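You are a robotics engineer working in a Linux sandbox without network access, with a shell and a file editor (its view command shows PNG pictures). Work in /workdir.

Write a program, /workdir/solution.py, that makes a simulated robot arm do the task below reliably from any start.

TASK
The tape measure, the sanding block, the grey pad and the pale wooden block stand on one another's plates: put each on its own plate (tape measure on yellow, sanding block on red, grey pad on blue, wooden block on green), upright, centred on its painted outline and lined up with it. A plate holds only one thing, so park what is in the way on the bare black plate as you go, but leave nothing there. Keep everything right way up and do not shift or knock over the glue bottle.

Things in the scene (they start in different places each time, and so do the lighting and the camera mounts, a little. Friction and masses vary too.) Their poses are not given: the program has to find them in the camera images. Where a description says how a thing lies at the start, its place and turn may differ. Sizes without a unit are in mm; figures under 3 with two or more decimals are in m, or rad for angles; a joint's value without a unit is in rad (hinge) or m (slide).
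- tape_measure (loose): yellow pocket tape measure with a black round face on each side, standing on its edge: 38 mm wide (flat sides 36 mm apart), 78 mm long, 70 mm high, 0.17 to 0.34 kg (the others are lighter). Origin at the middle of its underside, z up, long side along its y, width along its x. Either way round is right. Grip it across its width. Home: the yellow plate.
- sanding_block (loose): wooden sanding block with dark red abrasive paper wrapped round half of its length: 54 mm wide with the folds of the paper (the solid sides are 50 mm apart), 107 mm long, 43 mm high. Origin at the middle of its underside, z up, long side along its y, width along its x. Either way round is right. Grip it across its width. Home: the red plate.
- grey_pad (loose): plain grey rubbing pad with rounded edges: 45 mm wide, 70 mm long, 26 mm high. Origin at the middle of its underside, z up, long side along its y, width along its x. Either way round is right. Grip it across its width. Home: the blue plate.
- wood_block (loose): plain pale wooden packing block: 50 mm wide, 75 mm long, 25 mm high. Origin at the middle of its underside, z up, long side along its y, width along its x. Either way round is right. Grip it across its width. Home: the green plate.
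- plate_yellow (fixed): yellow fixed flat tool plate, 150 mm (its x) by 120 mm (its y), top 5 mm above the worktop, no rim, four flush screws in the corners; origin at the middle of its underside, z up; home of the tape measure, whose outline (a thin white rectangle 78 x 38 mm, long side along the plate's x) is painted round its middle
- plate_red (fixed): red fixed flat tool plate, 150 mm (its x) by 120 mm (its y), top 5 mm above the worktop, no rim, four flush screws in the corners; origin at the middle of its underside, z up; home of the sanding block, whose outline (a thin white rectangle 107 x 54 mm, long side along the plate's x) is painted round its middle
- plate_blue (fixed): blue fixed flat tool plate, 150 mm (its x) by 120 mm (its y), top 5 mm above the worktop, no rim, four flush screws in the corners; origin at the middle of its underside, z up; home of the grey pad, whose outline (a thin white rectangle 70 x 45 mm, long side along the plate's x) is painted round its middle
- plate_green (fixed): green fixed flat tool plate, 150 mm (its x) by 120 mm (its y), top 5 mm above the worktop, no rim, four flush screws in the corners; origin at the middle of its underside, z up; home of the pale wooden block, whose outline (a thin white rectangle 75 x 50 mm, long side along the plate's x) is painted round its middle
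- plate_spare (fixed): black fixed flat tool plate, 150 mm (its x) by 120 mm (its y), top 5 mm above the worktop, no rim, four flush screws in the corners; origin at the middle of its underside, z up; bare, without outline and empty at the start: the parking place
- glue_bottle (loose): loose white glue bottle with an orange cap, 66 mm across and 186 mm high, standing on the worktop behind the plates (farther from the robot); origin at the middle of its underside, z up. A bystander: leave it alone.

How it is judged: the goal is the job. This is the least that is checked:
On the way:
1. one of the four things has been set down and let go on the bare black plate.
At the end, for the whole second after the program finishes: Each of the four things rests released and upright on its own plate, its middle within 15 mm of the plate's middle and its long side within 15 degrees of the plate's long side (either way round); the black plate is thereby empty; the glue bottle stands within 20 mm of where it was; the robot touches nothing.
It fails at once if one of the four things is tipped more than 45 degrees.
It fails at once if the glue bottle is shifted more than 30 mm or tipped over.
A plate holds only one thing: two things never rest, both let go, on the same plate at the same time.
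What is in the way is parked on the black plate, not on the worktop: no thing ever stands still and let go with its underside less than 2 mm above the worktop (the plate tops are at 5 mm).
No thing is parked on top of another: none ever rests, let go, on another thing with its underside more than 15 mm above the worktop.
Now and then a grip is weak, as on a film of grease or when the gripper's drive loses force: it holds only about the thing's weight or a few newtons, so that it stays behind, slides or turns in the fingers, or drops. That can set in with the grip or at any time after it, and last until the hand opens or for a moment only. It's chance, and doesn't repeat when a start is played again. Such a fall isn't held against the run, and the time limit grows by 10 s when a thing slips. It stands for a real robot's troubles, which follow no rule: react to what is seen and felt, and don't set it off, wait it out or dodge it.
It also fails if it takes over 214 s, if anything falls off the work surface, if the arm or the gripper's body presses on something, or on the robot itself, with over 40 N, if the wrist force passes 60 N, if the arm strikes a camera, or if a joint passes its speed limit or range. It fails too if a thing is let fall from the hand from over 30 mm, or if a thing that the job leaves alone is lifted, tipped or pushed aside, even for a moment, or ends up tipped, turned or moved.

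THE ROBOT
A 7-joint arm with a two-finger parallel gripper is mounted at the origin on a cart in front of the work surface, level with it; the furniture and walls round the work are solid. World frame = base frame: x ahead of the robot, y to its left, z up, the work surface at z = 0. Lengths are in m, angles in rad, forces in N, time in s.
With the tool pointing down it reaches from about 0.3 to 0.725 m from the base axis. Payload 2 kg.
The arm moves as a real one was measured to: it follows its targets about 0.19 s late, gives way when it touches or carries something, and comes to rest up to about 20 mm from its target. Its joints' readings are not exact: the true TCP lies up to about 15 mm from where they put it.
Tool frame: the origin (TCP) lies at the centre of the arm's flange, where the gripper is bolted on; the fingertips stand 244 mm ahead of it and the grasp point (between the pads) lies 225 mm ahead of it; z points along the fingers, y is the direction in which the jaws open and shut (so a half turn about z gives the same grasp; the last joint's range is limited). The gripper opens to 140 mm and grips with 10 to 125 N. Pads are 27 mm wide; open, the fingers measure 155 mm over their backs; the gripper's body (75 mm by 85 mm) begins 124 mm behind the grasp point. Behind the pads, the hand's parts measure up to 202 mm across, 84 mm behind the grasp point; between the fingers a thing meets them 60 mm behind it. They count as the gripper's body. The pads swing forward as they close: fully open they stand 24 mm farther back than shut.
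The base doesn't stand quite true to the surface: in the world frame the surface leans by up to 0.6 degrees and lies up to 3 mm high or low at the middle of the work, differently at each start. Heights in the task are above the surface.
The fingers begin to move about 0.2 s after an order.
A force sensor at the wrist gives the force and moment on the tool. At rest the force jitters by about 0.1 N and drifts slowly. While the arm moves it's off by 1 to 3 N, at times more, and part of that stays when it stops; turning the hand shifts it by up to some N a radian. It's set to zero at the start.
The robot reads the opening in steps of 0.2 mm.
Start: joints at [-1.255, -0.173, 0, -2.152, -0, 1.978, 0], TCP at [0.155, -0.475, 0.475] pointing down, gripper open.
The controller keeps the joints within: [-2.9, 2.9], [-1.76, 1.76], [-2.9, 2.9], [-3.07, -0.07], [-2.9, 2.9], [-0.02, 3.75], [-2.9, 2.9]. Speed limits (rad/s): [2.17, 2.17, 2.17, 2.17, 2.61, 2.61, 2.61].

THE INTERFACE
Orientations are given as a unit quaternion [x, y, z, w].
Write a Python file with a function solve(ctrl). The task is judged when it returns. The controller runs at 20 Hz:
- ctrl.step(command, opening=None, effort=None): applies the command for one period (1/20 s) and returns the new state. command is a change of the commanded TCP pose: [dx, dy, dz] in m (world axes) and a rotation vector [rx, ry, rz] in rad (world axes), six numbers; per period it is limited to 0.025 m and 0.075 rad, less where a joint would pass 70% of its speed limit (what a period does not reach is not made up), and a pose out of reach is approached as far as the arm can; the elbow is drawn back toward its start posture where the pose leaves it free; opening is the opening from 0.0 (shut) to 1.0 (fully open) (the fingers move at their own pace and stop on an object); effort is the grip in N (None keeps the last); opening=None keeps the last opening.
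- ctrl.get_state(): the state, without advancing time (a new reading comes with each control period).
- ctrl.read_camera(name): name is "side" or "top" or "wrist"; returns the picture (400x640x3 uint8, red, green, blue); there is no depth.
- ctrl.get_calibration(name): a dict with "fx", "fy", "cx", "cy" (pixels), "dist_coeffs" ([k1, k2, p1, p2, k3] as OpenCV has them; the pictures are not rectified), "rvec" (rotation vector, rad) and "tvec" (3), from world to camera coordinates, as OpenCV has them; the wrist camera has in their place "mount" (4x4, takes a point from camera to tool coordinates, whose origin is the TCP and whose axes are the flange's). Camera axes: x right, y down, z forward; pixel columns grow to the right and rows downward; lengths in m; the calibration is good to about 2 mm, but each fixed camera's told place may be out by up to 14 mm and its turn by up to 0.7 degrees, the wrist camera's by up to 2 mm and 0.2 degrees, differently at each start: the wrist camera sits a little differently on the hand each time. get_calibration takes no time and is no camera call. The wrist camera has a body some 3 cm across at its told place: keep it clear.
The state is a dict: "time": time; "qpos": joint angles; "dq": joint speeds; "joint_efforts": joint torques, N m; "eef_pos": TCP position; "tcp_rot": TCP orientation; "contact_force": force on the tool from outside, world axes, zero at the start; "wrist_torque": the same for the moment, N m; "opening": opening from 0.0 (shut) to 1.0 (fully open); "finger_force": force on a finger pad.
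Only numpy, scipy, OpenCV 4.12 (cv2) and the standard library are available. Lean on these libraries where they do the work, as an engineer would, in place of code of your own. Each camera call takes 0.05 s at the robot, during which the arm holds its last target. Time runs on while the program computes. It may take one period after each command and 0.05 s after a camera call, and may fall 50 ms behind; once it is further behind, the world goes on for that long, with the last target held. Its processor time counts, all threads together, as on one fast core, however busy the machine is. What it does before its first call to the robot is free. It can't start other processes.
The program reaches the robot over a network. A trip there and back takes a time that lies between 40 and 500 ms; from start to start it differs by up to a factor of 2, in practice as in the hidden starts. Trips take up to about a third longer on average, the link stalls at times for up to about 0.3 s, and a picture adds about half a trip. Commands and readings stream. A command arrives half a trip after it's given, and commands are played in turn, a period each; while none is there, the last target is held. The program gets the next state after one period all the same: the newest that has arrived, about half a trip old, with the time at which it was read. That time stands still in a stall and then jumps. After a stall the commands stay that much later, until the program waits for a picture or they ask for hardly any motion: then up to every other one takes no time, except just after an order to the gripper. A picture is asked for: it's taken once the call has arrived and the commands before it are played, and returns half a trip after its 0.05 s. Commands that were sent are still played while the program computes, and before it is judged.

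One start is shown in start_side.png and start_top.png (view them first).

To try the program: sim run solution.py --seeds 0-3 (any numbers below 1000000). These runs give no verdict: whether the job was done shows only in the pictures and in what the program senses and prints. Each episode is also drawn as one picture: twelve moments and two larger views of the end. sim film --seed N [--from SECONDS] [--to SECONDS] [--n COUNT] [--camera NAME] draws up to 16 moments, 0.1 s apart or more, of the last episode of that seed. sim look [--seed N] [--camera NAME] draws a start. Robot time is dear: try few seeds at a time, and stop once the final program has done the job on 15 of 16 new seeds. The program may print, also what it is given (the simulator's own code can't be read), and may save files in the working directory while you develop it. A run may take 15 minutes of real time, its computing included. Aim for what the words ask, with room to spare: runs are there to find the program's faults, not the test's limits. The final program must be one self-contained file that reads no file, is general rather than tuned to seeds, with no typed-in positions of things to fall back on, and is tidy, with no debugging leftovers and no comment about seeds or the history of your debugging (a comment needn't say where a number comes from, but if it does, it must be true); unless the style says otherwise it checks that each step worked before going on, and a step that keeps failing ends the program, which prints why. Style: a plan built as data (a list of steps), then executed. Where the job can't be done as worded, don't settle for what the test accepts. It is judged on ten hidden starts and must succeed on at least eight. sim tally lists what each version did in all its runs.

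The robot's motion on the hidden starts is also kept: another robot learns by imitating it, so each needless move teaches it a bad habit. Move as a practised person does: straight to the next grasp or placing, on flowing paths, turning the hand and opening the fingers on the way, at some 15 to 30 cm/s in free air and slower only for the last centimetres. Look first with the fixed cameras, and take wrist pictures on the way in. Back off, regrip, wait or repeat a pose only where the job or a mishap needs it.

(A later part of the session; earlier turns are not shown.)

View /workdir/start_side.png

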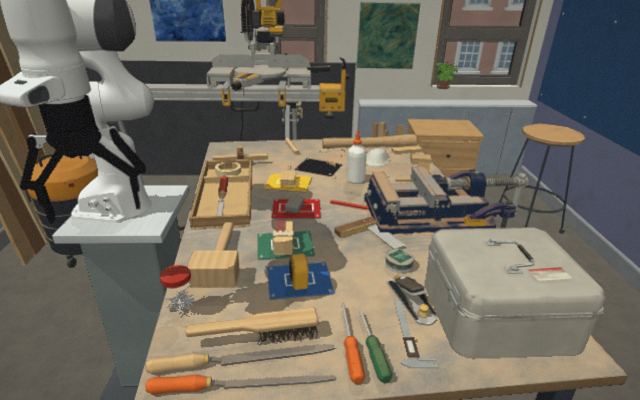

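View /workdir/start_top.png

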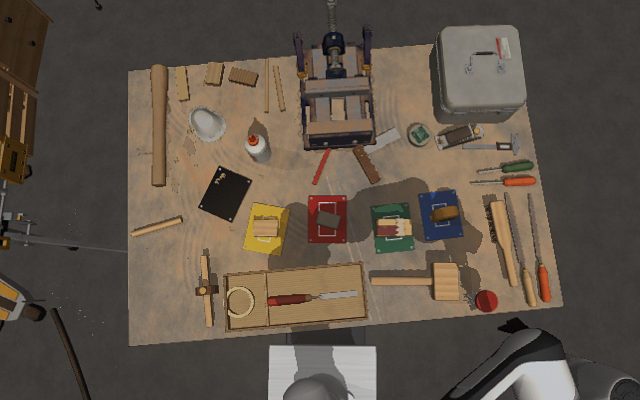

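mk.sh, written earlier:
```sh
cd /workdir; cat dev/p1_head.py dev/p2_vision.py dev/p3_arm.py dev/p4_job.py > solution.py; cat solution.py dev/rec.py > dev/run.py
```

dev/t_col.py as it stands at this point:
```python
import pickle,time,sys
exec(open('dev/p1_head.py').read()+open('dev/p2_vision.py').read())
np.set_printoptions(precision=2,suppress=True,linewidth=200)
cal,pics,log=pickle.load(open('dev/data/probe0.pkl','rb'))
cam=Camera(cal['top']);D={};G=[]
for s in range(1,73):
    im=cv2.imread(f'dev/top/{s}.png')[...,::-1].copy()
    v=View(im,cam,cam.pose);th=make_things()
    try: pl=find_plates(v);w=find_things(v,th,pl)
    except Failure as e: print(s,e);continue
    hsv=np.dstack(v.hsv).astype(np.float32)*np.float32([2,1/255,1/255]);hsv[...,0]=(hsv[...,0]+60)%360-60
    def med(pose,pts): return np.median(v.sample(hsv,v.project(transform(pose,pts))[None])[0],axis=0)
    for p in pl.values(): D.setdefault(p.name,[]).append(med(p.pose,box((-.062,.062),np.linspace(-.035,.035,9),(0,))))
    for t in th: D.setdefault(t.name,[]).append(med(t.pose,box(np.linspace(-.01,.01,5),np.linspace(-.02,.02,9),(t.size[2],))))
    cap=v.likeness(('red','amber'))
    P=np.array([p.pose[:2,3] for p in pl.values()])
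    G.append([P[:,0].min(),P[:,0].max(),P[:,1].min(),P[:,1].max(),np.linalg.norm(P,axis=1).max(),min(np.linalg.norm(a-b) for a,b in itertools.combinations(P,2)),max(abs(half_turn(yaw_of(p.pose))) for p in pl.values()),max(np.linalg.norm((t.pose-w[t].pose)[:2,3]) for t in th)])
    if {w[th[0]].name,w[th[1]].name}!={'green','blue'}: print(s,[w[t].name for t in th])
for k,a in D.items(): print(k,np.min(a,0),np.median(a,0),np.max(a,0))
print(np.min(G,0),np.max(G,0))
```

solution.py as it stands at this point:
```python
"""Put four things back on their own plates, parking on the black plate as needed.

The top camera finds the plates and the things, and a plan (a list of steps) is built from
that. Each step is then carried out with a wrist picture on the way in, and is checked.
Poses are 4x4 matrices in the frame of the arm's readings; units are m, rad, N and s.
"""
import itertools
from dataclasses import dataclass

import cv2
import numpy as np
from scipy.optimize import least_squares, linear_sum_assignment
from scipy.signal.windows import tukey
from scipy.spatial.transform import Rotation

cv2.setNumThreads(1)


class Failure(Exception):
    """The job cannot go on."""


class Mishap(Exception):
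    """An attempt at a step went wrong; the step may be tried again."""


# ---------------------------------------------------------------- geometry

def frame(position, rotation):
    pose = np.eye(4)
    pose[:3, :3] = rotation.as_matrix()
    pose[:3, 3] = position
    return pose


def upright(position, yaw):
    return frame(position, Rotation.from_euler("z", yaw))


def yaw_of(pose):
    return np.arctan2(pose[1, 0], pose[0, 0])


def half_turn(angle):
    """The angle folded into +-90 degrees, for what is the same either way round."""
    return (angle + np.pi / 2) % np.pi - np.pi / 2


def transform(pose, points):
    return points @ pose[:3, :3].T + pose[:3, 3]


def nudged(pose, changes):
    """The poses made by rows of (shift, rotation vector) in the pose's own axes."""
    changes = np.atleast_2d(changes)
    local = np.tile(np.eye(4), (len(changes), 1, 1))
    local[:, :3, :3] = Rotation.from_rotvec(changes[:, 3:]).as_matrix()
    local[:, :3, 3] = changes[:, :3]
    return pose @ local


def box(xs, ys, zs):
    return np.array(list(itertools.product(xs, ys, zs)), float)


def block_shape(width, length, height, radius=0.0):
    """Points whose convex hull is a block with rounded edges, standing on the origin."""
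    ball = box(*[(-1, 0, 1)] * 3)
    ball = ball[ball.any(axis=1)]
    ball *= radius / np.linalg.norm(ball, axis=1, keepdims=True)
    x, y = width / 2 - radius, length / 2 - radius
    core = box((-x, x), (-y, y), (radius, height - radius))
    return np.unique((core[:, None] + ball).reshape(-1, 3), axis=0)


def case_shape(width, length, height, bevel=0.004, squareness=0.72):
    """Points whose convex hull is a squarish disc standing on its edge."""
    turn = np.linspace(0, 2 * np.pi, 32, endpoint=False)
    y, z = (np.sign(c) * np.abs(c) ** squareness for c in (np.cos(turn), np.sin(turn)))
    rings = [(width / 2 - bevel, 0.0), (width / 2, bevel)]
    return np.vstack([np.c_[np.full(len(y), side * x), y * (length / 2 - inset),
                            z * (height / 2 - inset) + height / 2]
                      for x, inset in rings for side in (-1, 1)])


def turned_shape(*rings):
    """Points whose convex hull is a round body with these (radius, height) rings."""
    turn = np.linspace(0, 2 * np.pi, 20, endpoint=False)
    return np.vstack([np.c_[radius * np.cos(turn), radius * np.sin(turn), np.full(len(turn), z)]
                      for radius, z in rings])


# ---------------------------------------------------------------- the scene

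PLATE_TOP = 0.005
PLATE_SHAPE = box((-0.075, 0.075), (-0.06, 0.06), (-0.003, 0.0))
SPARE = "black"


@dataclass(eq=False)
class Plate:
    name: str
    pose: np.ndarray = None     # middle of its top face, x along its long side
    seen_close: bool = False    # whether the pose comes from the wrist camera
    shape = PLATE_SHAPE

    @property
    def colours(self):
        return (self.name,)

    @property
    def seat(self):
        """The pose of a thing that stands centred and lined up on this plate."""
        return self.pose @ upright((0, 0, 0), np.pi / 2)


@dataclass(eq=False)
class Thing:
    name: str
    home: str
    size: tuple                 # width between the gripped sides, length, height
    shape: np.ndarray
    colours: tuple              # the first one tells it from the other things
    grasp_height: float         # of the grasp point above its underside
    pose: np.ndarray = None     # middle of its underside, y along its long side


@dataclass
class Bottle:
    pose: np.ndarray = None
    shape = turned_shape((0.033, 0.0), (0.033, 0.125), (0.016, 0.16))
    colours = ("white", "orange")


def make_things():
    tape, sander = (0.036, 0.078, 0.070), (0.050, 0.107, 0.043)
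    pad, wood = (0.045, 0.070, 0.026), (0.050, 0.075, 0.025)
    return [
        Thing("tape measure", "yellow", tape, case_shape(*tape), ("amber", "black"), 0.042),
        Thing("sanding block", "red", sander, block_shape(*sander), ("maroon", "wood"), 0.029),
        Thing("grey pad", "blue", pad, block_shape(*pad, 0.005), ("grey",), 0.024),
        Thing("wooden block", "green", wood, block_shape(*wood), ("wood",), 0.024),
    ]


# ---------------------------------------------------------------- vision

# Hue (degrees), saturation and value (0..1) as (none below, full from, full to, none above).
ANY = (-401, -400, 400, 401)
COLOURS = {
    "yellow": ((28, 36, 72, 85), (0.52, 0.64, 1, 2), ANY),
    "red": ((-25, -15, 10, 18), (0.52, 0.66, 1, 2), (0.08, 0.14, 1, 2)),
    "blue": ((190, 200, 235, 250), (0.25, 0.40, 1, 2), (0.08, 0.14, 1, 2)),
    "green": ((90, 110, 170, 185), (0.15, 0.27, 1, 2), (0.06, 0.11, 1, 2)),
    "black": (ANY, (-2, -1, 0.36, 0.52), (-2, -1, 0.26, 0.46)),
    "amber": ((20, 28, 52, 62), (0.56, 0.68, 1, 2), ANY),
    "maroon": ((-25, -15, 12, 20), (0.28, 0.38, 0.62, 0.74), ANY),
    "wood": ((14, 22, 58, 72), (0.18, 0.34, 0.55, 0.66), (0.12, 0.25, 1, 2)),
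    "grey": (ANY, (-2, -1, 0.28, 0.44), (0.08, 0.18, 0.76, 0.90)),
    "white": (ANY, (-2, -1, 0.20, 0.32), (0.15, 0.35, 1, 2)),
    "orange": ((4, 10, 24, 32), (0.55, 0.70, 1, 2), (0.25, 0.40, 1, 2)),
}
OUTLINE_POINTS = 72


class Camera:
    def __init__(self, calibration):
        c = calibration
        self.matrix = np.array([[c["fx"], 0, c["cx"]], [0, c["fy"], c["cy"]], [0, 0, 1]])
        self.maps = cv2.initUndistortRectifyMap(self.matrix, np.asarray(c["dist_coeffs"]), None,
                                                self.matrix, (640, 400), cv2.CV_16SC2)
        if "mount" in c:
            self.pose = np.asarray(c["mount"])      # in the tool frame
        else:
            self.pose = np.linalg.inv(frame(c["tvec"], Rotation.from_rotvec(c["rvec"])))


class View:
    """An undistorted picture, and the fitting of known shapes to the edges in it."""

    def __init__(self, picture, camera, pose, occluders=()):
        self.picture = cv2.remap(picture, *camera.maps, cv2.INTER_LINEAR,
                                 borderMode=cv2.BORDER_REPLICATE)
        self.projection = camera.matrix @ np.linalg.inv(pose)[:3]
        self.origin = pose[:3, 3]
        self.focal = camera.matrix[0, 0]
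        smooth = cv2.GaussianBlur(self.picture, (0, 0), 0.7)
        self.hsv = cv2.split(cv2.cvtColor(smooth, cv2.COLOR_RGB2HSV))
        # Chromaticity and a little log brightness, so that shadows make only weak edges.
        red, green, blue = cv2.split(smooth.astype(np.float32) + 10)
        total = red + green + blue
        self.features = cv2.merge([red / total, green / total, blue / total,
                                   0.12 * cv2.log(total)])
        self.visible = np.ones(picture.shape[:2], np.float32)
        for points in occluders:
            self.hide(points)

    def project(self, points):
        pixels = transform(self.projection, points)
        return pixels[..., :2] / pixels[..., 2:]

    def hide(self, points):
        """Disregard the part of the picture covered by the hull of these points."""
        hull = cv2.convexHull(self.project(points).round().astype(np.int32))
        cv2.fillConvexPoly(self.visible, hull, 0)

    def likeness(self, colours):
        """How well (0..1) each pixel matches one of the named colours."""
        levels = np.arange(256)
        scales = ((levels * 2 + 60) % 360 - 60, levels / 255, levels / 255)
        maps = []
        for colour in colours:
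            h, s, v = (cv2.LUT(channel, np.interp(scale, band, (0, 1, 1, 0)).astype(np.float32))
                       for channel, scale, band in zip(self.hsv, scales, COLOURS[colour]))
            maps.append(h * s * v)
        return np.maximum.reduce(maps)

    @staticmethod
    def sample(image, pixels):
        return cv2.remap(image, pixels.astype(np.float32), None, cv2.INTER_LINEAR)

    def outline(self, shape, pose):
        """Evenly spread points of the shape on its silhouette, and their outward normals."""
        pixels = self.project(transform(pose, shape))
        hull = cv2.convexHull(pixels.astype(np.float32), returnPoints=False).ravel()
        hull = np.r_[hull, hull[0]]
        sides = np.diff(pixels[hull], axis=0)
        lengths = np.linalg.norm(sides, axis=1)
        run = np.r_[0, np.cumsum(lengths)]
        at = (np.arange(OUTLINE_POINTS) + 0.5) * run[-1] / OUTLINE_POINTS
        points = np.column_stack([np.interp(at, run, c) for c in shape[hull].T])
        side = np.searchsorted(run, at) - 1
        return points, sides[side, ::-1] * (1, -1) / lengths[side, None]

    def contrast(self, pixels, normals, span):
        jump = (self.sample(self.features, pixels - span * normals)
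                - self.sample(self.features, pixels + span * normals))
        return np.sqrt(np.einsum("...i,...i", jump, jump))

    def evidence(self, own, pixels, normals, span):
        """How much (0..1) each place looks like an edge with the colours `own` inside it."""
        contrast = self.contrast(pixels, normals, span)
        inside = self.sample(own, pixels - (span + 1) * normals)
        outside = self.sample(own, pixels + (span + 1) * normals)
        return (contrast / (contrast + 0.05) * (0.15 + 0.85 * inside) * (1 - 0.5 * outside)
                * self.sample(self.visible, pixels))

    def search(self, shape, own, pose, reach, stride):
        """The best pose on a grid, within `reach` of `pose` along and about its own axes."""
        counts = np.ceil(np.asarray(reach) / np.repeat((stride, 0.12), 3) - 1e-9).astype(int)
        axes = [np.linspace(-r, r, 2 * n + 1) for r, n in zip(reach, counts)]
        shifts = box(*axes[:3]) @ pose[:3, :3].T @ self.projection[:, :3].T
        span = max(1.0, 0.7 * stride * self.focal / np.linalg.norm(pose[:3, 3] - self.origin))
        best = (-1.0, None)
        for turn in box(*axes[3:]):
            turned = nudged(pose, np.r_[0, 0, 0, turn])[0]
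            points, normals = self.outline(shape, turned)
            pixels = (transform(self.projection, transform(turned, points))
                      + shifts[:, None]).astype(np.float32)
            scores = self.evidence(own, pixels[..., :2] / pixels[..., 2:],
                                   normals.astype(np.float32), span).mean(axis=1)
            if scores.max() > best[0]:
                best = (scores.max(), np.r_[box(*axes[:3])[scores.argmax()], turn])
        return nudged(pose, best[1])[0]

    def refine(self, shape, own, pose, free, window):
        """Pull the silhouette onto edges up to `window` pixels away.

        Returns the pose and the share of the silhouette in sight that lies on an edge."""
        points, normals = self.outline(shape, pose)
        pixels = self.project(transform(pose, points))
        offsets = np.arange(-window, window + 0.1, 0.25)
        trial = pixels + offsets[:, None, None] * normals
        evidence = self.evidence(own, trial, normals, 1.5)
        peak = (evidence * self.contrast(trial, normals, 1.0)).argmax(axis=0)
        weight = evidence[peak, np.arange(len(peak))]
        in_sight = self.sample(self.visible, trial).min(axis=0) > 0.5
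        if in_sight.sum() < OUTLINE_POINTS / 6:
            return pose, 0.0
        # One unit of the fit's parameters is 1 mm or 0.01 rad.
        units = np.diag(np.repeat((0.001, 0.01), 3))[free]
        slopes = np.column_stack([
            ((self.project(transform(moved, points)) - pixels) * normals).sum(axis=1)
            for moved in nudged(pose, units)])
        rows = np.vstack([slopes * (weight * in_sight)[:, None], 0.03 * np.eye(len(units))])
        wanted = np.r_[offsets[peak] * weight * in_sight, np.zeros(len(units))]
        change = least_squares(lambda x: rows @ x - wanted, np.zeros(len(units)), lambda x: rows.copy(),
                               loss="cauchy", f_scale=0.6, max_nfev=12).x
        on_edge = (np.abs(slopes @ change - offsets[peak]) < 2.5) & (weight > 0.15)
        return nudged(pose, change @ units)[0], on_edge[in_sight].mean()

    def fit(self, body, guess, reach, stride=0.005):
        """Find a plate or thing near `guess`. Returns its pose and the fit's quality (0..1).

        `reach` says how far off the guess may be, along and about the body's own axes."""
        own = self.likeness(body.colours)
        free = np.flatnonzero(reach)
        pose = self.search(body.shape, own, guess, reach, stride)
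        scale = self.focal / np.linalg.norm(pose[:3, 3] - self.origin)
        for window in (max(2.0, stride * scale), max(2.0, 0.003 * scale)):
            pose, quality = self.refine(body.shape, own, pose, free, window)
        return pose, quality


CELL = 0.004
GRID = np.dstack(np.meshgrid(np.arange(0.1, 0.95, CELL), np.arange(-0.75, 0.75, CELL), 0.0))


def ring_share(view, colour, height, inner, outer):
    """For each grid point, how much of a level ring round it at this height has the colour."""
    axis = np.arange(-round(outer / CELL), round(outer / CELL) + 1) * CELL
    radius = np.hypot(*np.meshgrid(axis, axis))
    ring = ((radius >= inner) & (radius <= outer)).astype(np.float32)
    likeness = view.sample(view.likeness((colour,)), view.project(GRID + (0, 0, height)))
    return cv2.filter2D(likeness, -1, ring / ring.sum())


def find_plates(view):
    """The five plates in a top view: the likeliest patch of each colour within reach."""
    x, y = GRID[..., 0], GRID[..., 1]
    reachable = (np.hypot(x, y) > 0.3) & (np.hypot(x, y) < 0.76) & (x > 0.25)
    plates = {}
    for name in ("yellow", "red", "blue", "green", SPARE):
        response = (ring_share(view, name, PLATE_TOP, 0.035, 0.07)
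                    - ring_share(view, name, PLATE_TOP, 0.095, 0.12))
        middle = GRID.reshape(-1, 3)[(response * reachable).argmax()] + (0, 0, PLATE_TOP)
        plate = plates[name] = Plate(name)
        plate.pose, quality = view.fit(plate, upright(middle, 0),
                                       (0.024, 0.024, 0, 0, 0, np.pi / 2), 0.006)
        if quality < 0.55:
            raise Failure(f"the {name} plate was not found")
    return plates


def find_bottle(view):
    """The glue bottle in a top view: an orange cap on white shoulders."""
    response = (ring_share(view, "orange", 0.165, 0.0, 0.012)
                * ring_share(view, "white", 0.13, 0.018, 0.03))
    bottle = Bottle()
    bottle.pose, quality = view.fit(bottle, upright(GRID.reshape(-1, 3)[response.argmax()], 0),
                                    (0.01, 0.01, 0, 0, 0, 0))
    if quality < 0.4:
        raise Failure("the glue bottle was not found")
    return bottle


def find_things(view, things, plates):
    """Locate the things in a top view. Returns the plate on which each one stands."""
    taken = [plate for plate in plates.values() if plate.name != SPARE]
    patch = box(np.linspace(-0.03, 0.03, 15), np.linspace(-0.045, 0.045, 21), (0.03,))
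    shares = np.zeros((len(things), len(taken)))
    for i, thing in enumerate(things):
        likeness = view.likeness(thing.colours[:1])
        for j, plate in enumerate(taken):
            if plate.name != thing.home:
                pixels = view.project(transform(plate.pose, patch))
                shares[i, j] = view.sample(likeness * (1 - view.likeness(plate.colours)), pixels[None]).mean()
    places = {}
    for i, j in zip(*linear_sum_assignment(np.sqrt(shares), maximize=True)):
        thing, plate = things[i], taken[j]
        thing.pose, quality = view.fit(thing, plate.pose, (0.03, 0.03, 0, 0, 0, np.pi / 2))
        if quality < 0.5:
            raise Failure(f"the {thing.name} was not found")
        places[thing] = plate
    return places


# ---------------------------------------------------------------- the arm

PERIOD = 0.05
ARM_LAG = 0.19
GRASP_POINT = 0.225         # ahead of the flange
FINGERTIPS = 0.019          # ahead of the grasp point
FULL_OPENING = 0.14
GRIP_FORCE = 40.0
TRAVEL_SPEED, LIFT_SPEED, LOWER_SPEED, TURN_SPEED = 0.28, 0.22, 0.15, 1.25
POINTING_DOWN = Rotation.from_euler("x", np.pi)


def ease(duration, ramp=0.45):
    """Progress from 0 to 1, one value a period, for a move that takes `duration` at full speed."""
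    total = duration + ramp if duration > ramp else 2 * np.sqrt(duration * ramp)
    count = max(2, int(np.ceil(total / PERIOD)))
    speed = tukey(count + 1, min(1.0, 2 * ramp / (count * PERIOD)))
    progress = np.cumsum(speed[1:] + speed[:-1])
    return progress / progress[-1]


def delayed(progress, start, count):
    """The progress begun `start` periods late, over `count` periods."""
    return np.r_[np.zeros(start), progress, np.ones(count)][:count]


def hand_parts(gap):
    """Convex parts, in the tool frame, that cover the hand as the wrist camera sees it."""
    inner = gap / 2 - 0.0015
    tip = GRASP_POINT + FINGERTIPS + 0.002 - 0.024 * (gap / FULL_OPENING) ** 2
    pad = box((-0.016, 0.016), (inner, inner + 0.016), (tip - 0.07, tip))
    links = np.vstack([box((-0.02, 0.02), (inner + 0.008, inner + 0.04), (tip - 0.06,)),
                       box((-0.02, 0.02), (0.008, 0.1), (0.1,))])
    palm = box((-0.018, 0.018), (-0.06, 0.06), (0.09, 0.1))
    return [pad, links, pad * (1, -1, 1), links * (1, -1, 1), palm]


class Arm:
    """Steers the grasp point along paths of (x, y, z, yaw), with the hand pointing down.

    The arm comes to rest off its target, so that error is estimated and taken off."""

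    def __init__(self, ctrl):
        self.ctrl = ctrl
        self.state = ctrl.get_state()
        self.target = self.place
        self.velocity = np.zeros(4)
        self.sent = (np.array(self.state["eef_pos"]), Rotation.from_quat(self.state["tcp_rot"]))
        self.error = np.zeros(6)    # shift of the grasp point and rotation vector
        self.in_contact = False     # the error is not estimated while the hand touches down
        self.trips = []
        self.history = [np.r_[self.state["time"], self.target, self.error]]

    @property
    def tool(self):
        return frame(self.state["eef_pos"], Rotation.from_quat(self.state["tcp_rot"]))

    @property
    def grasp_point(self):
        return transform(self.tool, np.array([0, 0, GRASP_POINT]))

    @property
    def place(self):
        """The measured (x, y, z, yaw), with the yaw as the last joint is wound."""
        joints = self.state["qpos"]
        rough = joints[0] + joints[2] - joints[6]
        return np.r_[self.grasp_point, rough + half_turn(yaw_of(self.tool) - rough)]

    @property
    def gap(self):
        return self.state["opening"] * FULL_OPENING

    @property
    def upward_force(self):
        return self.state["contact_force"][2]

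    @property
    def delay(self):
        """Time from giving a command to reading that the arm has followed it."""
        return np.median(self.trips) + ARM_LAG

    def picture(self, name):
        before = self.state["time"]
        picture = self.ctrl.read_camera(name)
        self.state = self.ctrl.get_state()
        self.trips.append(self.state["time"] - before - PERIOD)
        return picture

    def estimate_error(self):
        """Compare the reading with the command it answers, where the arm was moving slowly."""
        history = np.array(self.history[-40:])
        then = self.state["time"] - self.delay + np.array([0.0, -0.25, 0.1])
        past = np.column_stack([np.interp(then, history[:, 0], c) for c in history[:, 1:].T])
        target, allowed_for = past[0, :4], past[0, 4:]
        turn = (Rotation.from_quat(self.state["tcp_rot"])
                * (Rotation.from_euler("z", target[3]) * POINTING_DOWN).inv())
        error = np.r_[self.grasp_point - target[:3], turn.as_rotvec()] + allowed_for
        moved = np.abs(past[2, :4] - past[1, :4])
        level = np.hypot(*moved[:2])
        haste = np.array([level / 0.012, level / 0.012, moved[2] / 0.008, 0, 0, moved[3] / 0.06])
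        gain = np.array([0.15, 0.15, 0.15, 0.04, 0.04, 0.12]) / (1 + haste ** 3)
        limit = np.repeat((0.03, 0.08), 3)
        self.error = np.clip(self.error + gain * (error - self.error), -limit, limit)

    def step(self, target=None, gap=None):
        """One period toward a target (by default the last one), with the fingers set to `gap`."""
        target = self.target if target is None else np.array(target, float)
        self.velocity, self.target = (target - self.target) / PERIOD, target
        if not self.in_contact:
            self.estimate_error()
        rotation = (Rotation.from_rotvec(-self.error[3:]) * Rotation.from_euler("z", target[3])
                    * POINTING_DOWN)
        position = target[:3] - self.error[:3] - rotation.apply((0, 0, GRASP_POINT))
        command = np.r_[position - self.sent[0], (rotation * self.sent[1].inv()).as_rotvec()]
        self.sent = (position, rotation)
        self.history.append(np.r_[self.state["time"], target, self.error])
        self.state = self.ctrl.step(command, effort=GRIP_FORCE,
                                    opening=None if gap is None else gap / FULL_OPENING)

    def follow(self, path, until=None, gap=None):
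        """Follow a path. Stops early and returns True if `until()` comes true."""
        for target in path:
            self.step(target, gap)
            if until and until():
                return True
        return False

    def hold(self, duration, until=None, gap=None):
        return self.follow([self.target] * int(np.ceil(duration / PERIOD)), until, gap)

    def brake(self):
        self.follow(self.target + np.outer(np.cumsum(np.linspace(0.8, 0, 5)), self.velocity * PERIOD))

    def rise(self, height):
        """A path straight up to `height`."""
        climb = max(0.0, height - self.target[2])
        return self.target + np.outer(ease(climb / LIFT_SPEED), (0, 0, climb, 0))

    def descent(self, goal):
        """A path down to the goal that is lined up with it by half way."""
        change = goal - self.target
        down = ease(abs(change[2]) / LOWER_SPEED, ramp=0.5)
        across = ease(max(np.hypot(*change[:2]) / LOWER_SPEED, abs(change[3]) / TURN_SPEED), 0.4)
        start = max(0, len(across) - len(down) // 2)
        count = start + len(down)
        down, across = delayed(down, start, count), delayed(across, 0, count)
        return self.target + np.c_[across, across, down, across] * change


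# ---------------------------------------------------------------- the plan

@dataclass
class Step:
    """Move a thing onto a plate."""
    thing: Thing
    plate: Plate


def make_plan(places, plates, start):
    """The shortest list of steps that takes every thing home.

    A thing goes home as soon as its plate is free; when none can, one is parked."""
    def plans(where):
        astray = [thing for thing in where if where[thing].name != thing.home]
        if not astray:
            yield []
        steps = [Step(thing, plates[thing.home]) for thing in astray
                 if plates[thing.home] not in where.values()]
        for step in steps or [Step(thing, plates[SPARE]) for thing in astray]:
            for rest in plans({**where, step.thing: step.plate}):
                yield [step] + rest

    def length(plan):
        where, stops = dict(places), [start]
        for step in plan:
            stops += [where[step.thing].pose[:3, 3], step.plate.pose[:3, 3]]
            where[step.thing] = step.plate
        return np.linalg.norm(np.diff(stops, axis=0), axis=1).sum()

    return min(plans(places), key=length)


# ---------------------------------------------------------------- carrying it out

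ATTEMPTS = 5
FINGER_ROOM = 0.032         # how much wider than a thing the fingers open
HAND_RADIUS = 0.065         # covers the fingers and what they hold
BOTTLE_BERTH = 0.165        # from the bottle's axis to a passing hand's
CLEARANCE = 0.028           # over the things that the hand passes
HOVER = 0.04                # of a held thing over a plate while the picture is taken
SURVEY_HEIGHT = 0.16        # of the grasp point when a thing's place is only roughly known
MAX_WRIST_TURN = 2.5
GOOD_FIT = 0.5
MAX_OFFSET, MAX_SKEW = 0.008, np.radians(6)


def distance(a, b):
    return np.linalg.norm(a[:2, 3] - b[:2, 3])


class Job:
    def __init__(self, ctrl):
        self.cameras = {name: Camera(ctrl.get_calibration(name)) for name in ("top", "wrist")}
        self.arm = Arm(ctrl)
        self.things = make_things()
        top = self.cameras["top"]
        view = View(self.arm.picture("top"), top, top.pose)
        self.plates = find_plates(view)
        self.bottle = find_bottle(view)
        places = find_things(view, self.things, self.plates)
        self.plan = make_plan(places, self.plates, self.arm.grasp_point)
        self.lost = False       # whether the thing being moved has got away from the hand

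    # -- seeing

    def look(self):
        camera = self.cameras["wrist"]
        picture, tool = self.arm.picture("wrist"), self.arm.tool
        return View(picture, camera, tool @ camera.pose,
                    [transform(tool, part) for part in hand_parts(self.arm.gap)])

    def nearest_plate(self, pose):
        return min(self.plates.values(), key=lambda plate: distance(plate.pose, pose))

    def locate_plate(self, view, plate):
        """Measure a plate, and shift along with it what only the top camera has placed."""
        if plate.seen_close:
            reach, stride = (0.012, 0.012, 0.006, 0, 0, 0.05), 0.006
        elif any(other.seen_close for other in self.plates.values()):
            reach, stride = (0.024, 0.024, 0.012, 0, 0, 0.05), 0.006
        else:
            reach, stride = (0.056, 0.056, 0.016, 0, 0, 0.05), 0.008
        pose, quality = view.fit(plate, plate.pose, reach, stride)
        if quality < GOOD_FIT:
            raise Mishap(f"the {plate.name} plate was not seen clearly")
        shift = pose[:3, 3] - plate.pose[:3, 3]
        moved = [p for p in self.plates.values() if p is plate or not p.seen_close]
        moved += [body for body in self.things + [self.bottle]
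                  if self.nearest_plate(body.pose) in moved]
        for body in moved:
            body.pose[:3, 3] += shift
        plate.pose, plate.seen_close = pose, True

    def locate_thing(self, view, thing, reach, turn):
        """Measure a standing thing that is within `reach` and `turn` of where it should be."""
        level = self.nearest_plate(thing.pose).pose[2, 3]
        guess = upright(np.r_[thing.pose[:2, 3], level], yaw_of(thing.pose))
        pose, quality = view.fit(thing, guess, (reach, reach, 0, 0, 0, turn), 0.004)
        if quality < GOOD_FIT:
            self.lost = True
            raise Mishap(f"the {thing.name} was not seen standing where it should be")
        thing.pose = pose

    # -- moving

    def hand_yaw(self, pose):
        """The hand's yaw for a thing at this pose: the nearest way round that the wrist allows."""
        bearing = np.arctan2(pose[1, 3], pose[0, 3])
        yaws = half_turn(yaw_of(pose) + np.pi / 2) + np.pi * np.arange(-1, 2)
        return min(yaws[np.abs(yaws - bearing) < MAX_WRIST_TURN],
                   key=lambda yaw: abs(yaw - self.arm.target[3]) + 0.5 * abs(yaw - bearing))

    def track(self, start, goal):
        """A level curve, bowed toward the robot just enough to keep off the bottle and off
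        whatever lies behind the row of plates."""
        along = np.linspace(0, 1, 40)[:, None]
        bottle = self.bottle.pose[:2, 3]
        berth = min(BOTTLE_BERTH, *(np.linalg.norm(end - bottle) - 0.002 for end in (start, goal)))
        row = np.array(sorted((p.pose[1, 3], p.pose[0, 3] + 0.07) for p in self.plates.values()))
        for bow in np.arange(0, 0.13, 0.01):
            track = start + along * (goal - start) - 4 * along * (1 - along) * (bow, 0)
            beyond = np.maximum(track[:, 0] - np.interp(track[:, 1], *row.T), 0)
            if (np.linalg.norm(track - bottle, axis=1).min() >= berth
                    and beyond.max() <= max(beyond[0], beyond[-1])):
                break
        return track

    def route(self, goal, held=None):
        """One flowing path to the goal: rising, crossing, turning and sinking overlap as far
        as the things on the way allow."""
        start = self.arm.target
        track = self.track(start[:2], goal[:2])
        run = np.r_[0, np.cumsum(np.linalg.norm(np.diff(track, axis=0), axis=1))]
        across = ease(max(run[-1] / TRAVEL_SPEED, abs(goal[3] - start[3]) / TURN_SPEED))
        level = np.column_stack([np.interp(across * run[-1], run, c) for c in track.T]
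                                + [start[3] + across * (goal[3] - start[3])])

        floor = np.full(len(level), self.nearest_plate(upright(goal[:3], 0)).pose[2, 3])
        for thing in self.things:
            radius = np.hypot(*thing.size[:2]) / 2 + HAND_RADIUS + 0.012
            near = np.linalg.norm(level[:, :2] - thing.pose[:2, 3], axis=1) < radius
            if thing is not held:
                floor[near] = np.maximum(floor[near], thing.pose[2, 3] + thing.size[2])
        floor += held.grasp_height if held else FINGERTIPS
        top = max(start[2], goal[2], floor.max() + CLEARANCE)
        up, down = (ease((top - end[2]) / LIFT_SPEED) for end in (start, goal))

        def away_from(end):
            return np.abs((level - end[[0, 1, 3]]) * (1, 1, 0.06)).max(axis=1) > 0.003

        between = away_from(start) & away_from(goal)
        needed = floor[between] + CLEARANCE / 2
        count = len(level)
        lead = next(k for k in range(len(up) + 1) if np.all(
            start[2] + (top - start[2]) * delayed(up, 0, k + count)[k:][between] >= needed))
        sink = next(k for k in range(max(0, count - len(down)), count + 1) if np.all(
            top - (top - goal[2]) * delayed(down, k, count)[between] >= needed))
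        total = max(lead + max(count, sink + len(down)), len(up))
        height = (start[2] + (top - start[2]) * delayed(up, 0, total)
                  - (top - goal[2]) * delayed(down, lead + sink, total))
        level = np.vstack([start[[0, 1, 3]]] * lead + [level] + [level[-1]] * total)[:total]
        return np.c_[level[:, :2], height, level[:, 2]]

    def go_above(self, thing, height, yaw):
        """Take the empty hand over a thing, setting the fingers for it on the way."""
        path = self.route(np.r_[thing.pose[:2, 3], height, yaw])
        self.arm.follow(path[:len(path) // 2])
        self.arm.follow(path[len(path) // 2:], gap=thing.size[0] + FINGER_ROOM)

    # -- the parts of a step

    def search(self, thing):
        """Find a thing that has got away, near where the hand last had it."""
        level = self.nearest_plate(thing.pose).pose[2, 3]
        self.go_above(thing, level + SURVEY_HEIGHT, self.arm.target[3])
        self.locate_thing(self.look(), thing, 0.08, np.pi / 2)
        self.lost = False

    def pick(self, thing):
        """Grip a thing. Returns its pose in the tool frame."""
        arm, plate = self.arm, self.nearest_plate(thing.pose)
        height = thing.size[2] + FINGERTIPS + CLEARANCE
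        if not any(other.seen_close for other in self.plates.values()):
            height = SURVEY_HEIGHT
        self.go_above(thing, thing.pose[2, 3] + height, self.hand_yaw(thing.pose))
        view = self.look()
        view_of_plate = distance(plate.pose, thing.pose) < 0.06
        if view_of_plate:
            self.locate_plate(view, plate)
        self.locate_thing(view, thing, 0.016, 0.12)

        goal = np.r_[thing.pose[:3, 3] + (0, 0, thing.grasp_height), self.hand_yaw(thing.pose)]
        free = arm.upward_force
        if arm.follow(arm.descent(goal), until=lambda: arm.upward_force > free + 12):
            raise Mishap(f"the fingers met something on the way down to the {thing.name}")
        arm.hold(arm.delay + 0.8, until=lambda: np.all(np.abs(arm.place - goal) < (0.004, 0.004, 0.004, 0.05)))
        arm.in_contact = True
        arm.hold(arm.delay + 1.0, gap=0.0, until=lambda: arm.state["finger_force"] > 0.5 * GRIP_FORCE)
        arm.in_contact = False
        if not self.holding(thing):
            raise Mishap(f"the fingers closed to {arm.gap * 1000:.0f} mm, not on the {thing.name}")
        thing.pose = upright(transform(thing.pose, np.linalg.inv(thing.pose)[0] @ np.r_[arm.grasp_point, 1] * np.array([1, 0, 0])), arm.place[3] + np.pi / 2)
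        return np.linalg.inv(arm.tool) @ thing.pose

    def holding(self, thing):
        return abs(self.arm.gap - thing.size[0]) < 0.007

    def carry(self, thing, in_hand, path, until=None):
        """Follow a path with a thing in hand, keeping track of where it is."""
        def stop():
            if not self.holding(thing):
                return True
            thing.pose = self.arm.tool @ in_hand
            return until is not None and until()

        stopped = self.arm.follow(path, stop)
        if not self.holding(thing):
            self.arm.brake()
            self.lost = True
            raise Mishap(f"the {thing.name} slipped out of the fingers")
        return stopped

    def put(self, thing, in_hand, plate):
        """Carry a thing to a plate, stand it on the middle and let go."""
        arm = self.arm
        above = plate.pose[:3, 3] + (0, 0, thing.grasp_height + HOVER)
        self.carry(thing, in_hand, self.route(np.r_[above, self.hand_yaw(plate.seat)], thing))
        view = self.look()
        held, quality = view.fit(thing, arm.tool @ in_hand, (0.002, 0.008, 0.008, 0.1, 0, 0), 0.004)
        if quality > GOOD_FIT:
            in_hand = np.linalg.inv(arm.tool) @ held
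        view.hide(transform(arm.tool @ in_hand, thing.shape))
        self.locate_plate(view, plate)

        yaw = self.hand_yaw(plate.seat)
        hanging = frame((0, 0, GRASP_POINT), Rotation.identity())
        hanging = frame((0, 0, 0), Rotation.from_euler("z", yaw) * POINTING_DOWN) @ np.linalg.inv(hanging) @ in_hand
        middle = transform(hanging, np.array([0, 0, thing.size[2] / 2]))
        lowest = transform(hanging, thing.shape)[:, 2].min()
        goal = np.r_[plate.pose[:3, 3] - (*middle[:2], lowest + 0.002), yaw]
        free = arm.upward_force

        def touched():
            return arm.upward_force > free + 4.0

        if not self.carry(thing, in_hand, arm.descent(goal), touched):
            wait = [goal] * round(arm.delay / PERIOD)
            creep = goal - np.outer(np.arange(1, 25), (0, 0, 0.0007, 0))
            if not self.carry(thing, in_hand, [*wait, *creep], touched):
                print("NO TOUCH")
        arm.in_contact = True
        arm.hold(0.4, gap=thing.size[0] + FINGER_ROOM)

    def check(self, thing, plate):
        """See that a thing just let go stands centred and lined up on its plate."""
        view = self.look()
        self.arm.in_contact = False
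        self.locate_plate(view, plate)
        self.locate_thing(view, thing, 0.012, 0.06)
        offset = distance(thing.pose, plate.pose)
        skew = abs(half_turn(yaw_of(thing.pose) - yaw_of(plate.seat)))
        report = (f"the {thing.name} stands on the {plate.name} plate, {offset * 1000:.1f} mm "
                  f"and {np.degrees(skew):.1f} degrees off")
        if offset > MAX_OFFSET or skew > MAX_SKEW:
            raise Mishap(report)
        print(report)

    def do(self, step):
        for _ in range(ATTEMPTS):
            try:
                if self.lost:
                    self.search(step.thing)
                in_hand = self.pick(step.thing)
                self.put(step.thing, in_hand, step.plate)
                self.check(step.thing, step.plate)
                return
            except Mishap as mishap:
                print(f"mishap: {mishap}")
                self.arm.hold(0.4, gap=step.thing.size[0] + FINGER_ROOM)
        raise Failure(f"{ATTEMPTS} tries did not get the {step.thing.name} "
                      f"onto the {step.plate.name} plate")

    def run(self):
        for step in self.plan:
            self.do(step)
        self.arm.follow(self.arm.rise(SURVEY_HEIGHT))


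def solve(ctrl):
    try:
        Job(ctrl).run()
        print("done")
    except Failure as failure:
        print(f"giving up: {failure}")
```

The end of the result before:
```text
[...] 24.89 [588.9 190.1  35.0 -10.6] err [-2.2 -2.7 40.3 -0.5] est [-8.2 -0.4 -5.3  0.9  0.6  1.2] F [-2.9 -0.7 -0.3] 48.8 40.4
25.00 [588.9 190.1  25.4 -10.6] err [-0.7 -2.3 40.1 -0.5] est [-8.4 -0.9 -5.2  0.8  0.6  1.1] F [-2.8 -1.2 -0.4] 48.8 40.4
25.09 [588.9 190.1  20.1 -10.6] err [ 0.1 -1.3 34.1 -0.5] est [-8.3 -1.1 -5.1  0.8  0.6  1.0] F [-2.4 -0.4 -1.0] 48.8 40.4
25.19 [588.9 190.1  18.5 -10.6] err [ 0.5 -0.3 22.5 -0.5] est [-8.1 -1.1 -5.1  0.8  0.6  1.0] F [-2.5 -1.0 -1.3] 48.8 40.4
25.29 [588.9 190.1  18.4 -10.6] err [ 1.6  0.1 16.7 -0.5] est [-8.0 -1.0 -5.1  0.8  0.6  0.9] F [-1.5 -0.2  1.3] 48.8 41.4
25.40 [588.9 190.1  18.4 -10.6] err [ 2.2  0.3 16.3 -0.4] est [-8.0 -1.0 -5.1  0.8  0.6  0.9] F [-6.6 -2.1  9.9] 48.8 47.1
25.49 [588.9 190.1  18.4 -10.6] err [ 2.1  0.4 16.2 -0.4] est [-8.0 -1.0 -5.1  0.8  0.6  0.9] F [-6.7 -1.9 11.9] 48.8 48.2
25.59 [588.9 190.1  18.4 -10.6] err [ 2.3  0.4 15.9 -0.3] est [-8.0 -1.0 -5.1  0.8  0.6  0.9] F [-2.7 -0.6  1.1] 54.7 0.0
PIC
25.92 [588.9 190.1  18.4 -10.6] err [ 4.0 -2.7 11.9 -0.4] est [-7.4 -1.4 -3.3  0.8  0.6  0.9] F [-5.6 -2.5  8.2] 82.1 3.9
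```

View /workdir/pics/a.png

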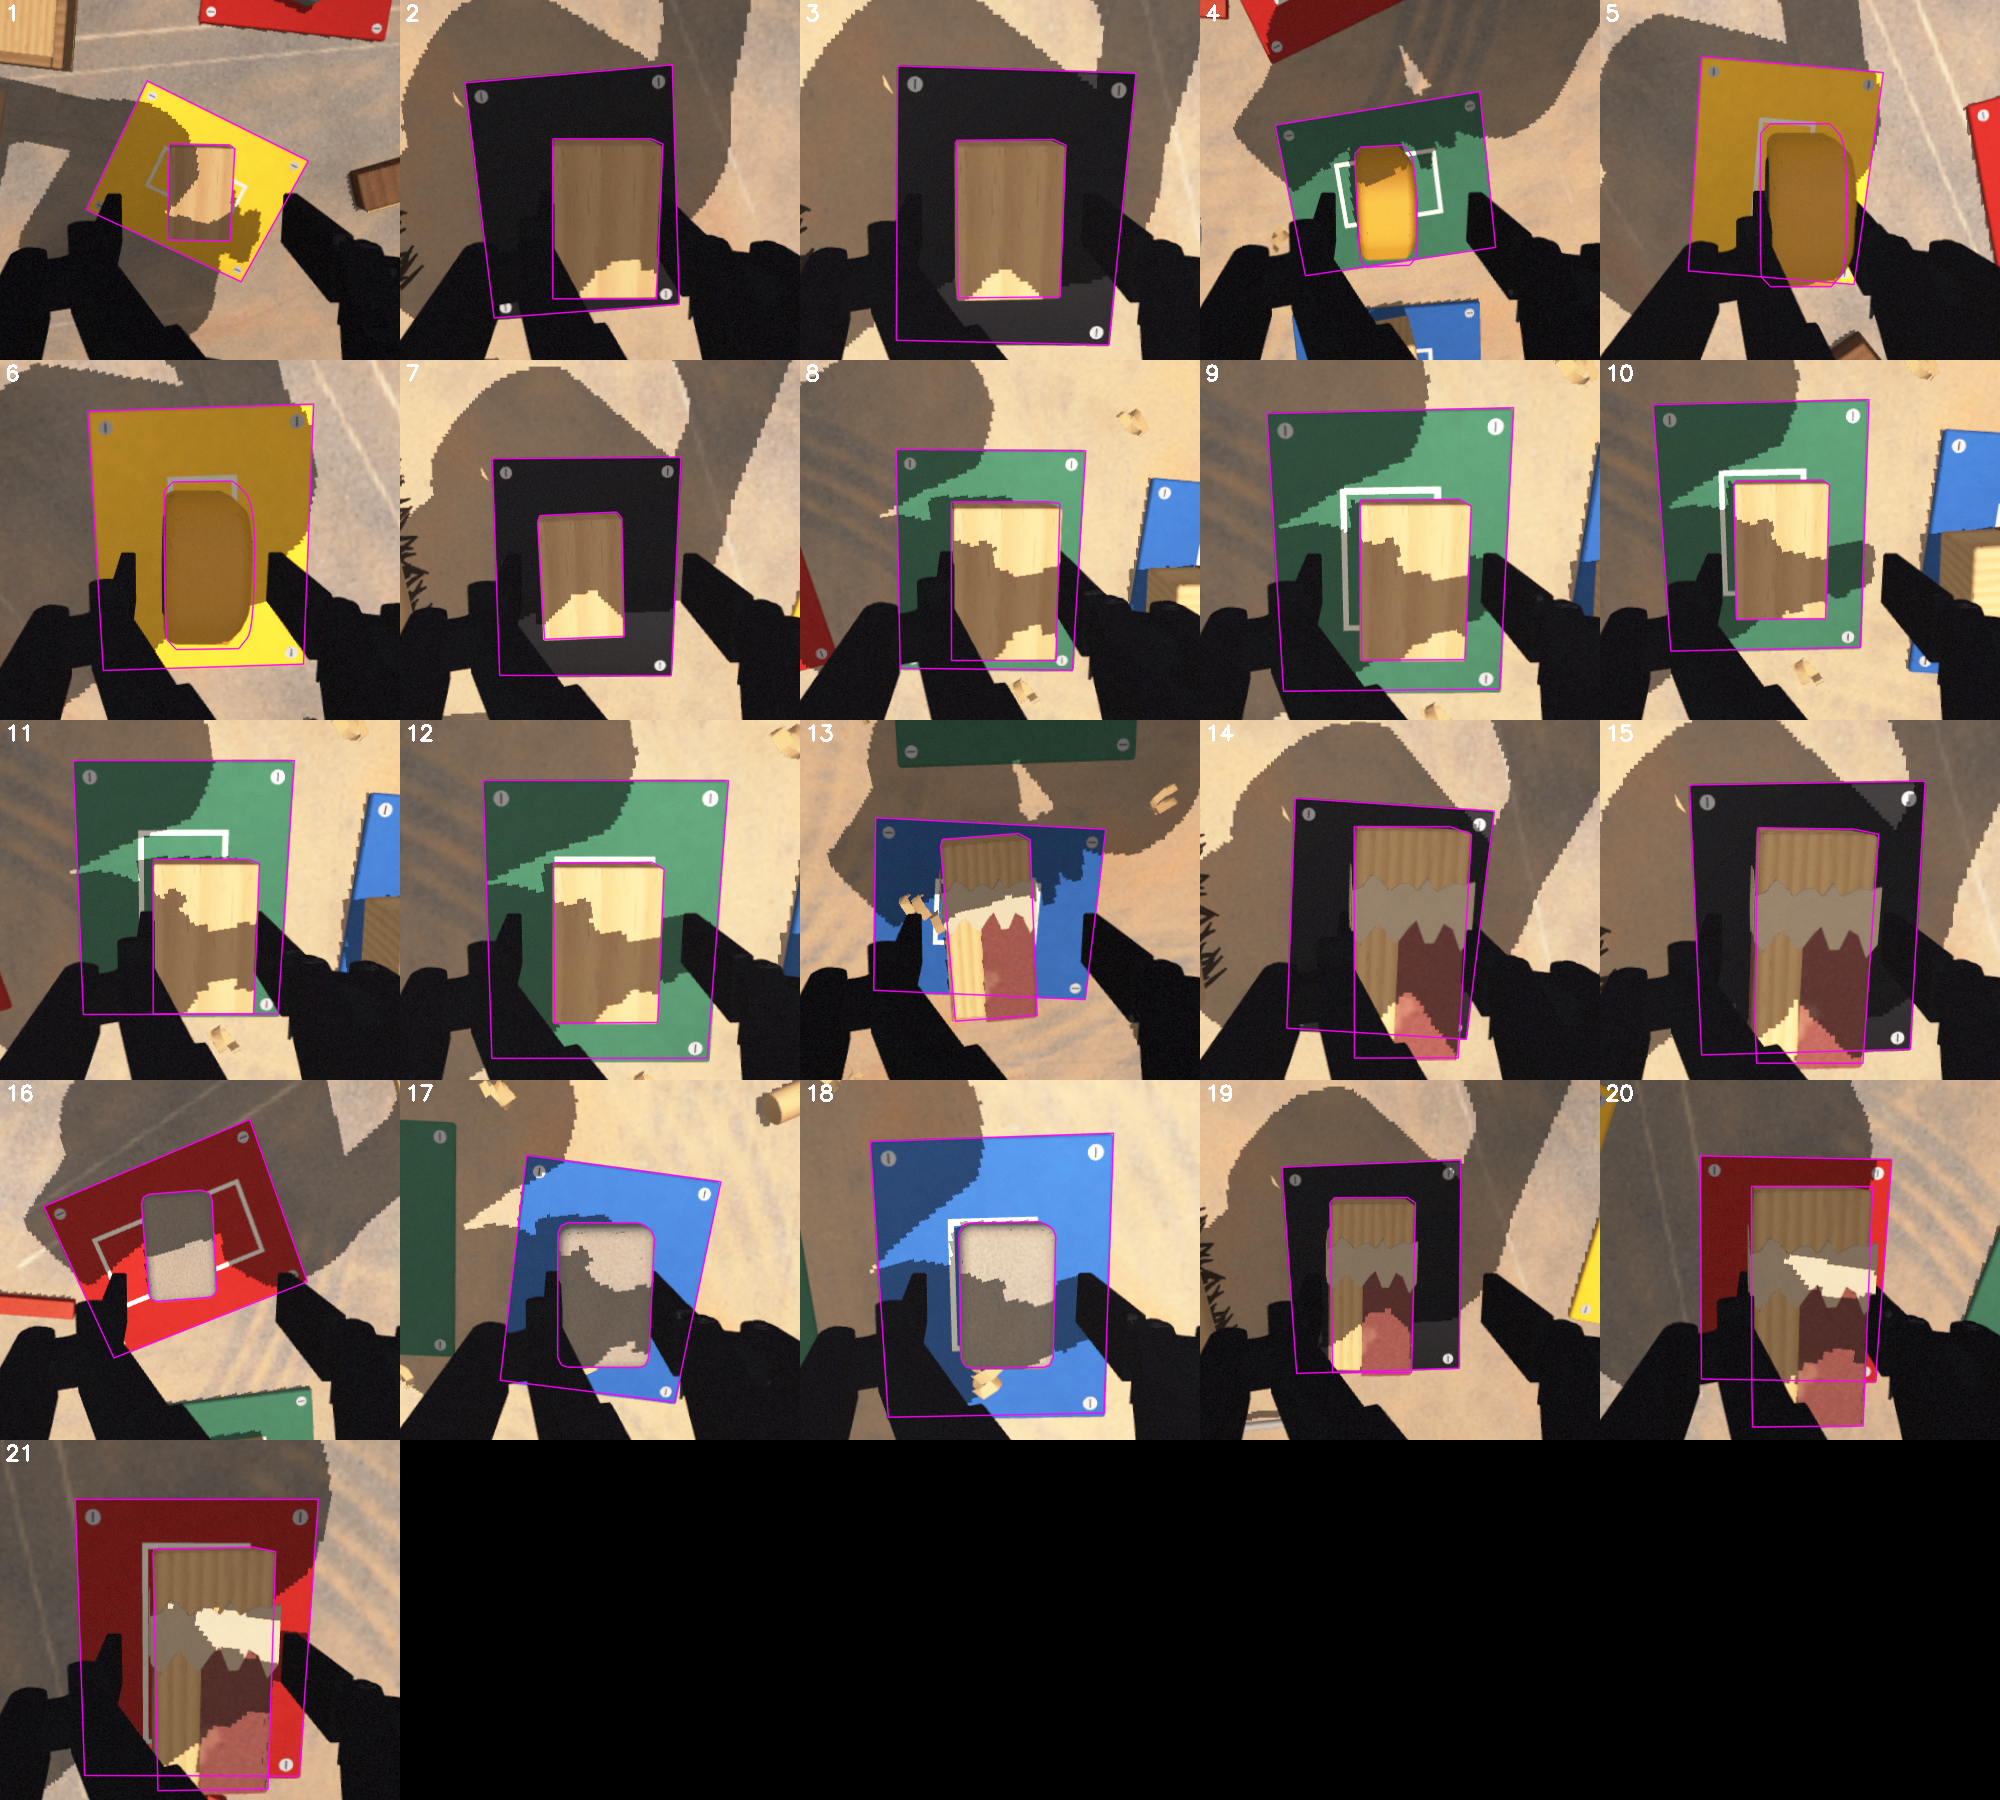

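```bash
cd /workdir; cat > dev/shape.py <<'E'
import pickle,sys,glob
exec(open('solution.py').read())
from scipy.optimize import minimize
np.set_printoptions(precision=2,suppress=True,linewidth=200)
name=sys.argv[1];items=[]
for f in sys.argv[2:]:
    L=pickle.load(open(f,'rb'));cam=Camera(L['cal']['wrist'])
    for (j,n,g,r,a,pose,q,t,(cp,occ)) in L['fits']:
        if n==name and j>0 and r[2]==0: items.append((View(L['pics'][j][1],cam,cp,occ),pose))
th=[t for t in make_things() if t.name==name][0]
own=[v.likeness(th.colours) for v,p in items]
def mk(x):
    if name=='tape measure': return case_shape(*x[:4]*1e-3,x[4]/20)
    return block_shape(*x[:3]*1e-3,abs(x[3])*1e-3)
def cost(x,out=False):
    sh=mk(x);c=0;o=[]
    for (v,p),w in zip(items,own):
        for win in(6,3): p,q=v.refine(sh,w,p,[0,1,5],win)
        pts,nr=v.outline(sh,p);px=v.project(transform(p,pts))[None]
        c+=v.evidence(w,px,nr,1.5).sum()/v.sample(v.visible,px).sum()
        if out:
            im=cv2.resize(v.picture,None,fx=2,fy=2,interpolation=cv2.INTER_CUBIC);P=(v.project(transform(p,sh))+.5)*2-.5
            cv2.polylines(im,[cv2.convexHull((P*16).astype(np.int32))],True,(255,0,255),1,cv2.LINE_AA,4);u,w_=P.mean(0).astype(int);w_=min(w_,540)
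            o.append(im[w_-260:w_+260,u-160:u+160,::-1]);print(round(q,2),end=' ')
    if out:
        o=o[:18]
        while len(o)%6:o.append(o[0]*0)
        cv2.imwrite(f'pics/{name[:4]}.png',np.vstack([np.hstack(o[i:i+6]) for i in range(0,len(o),6)]))
    return -c/len(items)
x0={'tape measure':[36,72,70,4,15],'sanding block':[50,105,41,0]}.get(name,[*np.array(th.size)*1e3,2]);x0=np.array(x0,float)
r=minimize(cost,x0,method='Nelder-Mead',options=dict(initial_simplex=np.vstack([x0,x0+np.eye(len(x0))*2]),maxfev=150))
print(name,len(items),r.x,r.fun,cost(x0));cost(r.x,True)
E
python3 - <<'E'
s=open('dev/p3_arm.py').read()
s=s.replace('''        self.trips.append(self.state["time"] - before - PERIOD)
''','''        self.trips.append(self.state["time"] - before - 1.5 * PERIOD)
        self.history.append(np.r_[self.state["time"], self.history[-1][1:]])
''')
s=s.replace('''    def estimate_error(self):
        """Compare the reading with the command it answers, where the arm was moving slowly."""
''','''    def estimate_error(self, at_rest=False):
        """Compare the reading with the command it answers, where the arm was moving slowly."""
''')
s=s.replace('''        limit = np.repeat''','''        if at_rest:
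            gain = 0.8
        limit = np.repeat''')
open('dev/p3_arm.py','w').write(s)
s=open('dev/p4_job.py').read()
s=s.replace('''    def look(self):
        camera''','''    def look(self, wait=0.25):
        """A wrist picture, taken `wait` after the last command so that the arm has caught up."""
        self.arm.hold(wait)
        camera''').replace('''self.arm.tool
        return View''','''self.arm.tool
        if not self.arm.in_contact:
            self.arm.estimate_error(at_rest=True)
        return View''').replace('''        view = self.look()
        self.arm.in_contact''','''        view = self.look(0)
        self.arm.in_contact''')
open('dev/p4_job.py','w').write(s)
s=open('dev/p1_head.py').read()
s=s.replace('("grey",), 0.024','("grey",), 0.028').replace('("wood",), 0.024','("wood",), 0.027').replace('"wood"), 0.029','"wood"), 0.032').replace("case_shape(*tape)","case_shape(0.036, 0.072, 0.070)")
open('dev/p1_head.py','w').write(s)
E
sh dev/mk.sh; sim run dev/run.py --seeds 1-3
```

```text
seed 1: ran (61.48 s, 0.73 s of it while the program computed)
  peaks (forces smoothed over 0.04 s; joint_speed as a share of its limit): {'wrist_N': 25.7, 'joint_speed': 0.6}
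  printed:
    10.5 the tape measure stands on the black plate, 4.0 mm and 1.3 degrees off
    18.5 the grey pad stands on the blue plate, 5.0 mm and 0.9 degrees off
    28.1 the sanding block stands on the red plate, 3.5 mm and 0.5 degrees off
    37.3 the wooden block stands on the green plate, 1.9 mm and 0.3 degrees off
    46.9 mishap: the tape measure was not seen standing where it should be
    50.2 mishap: the tape measure was not seen standing where it should be
    55.2 mishap: the fingers met something on the way down to the tape measure
    58.0 mishap: the fingers met something on the way down to the tape measure
    59.4 mishap: the tape measure was not seen standing where it should be
    60.0 giving up: 5 tries did not get the tape measure onto the yellow plate
    /workdir/dev/data/r2196515_9.pkl
seed 2: ran (52.78 s, 0.28 s of it while the program computed)
  peaks (forces smoothed over 0.04 s; joint_speed as a share of its limit): {'wrist_N': 9.28, 'joint_speed': 0.44}
  printed:
    10.0 the wooden block stands on the black plate, 5.3 mm and 2.0 degrees off
    20.6 the tape measure stands on the yellow plate, 6.9 mm and 0.8 degrees off
    30.1 the grey pad stands on the blue plate, 2.5 mm and 0.2 degrees off
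    38.9 the sanding block stands on the red plate, 2.5 mm and 0.1 degrees off
    50.0 the wooden block stands on the green plate, 7.1 mm and 0.6 degrees off
    51.3 done
    /workdir/dev/data/r2196448_9.pkl
seed 3: ran (46.5 s, 0.97 s of it while the program computed)
  peaks (forces smoothed over 0.04 s; joint_speed as a share of its limit): {'wrist_N': 31.86, 'joint_speed': 0.6}
  printed:
    10.0 the tape measure stands on the black plate, 3.9 mm and 3.7 degrees off
    19.8 the grey pad stands on the blue plate, 0.7 mm and 0.6 degrees off
    29.3 mishap: the tape measure was not seen standing where it should be
    32.7 mishap: the tape measure was not seen standing where it should be
    35.8 mishap: the tape measure was not seen standing where it should be
    42.8 mishap: the fingers closed to 0 mm, not on the tape measure
    44.3 mishap: the tape measure was not seen standing where it should be
    45.0 giving up: 5 tries did not get the tape measure onto the yellow plate
    /workdir/dev/data/r2196458_9.pkl
seed 1 drawn, picture: /workdir/pics/film_5_1.png
seed 2 drawn, picture: /workdir/pics/film_5_2.png
seed 3 drawn, picture: /workdir/pics/film_5_3.png
3 run
```

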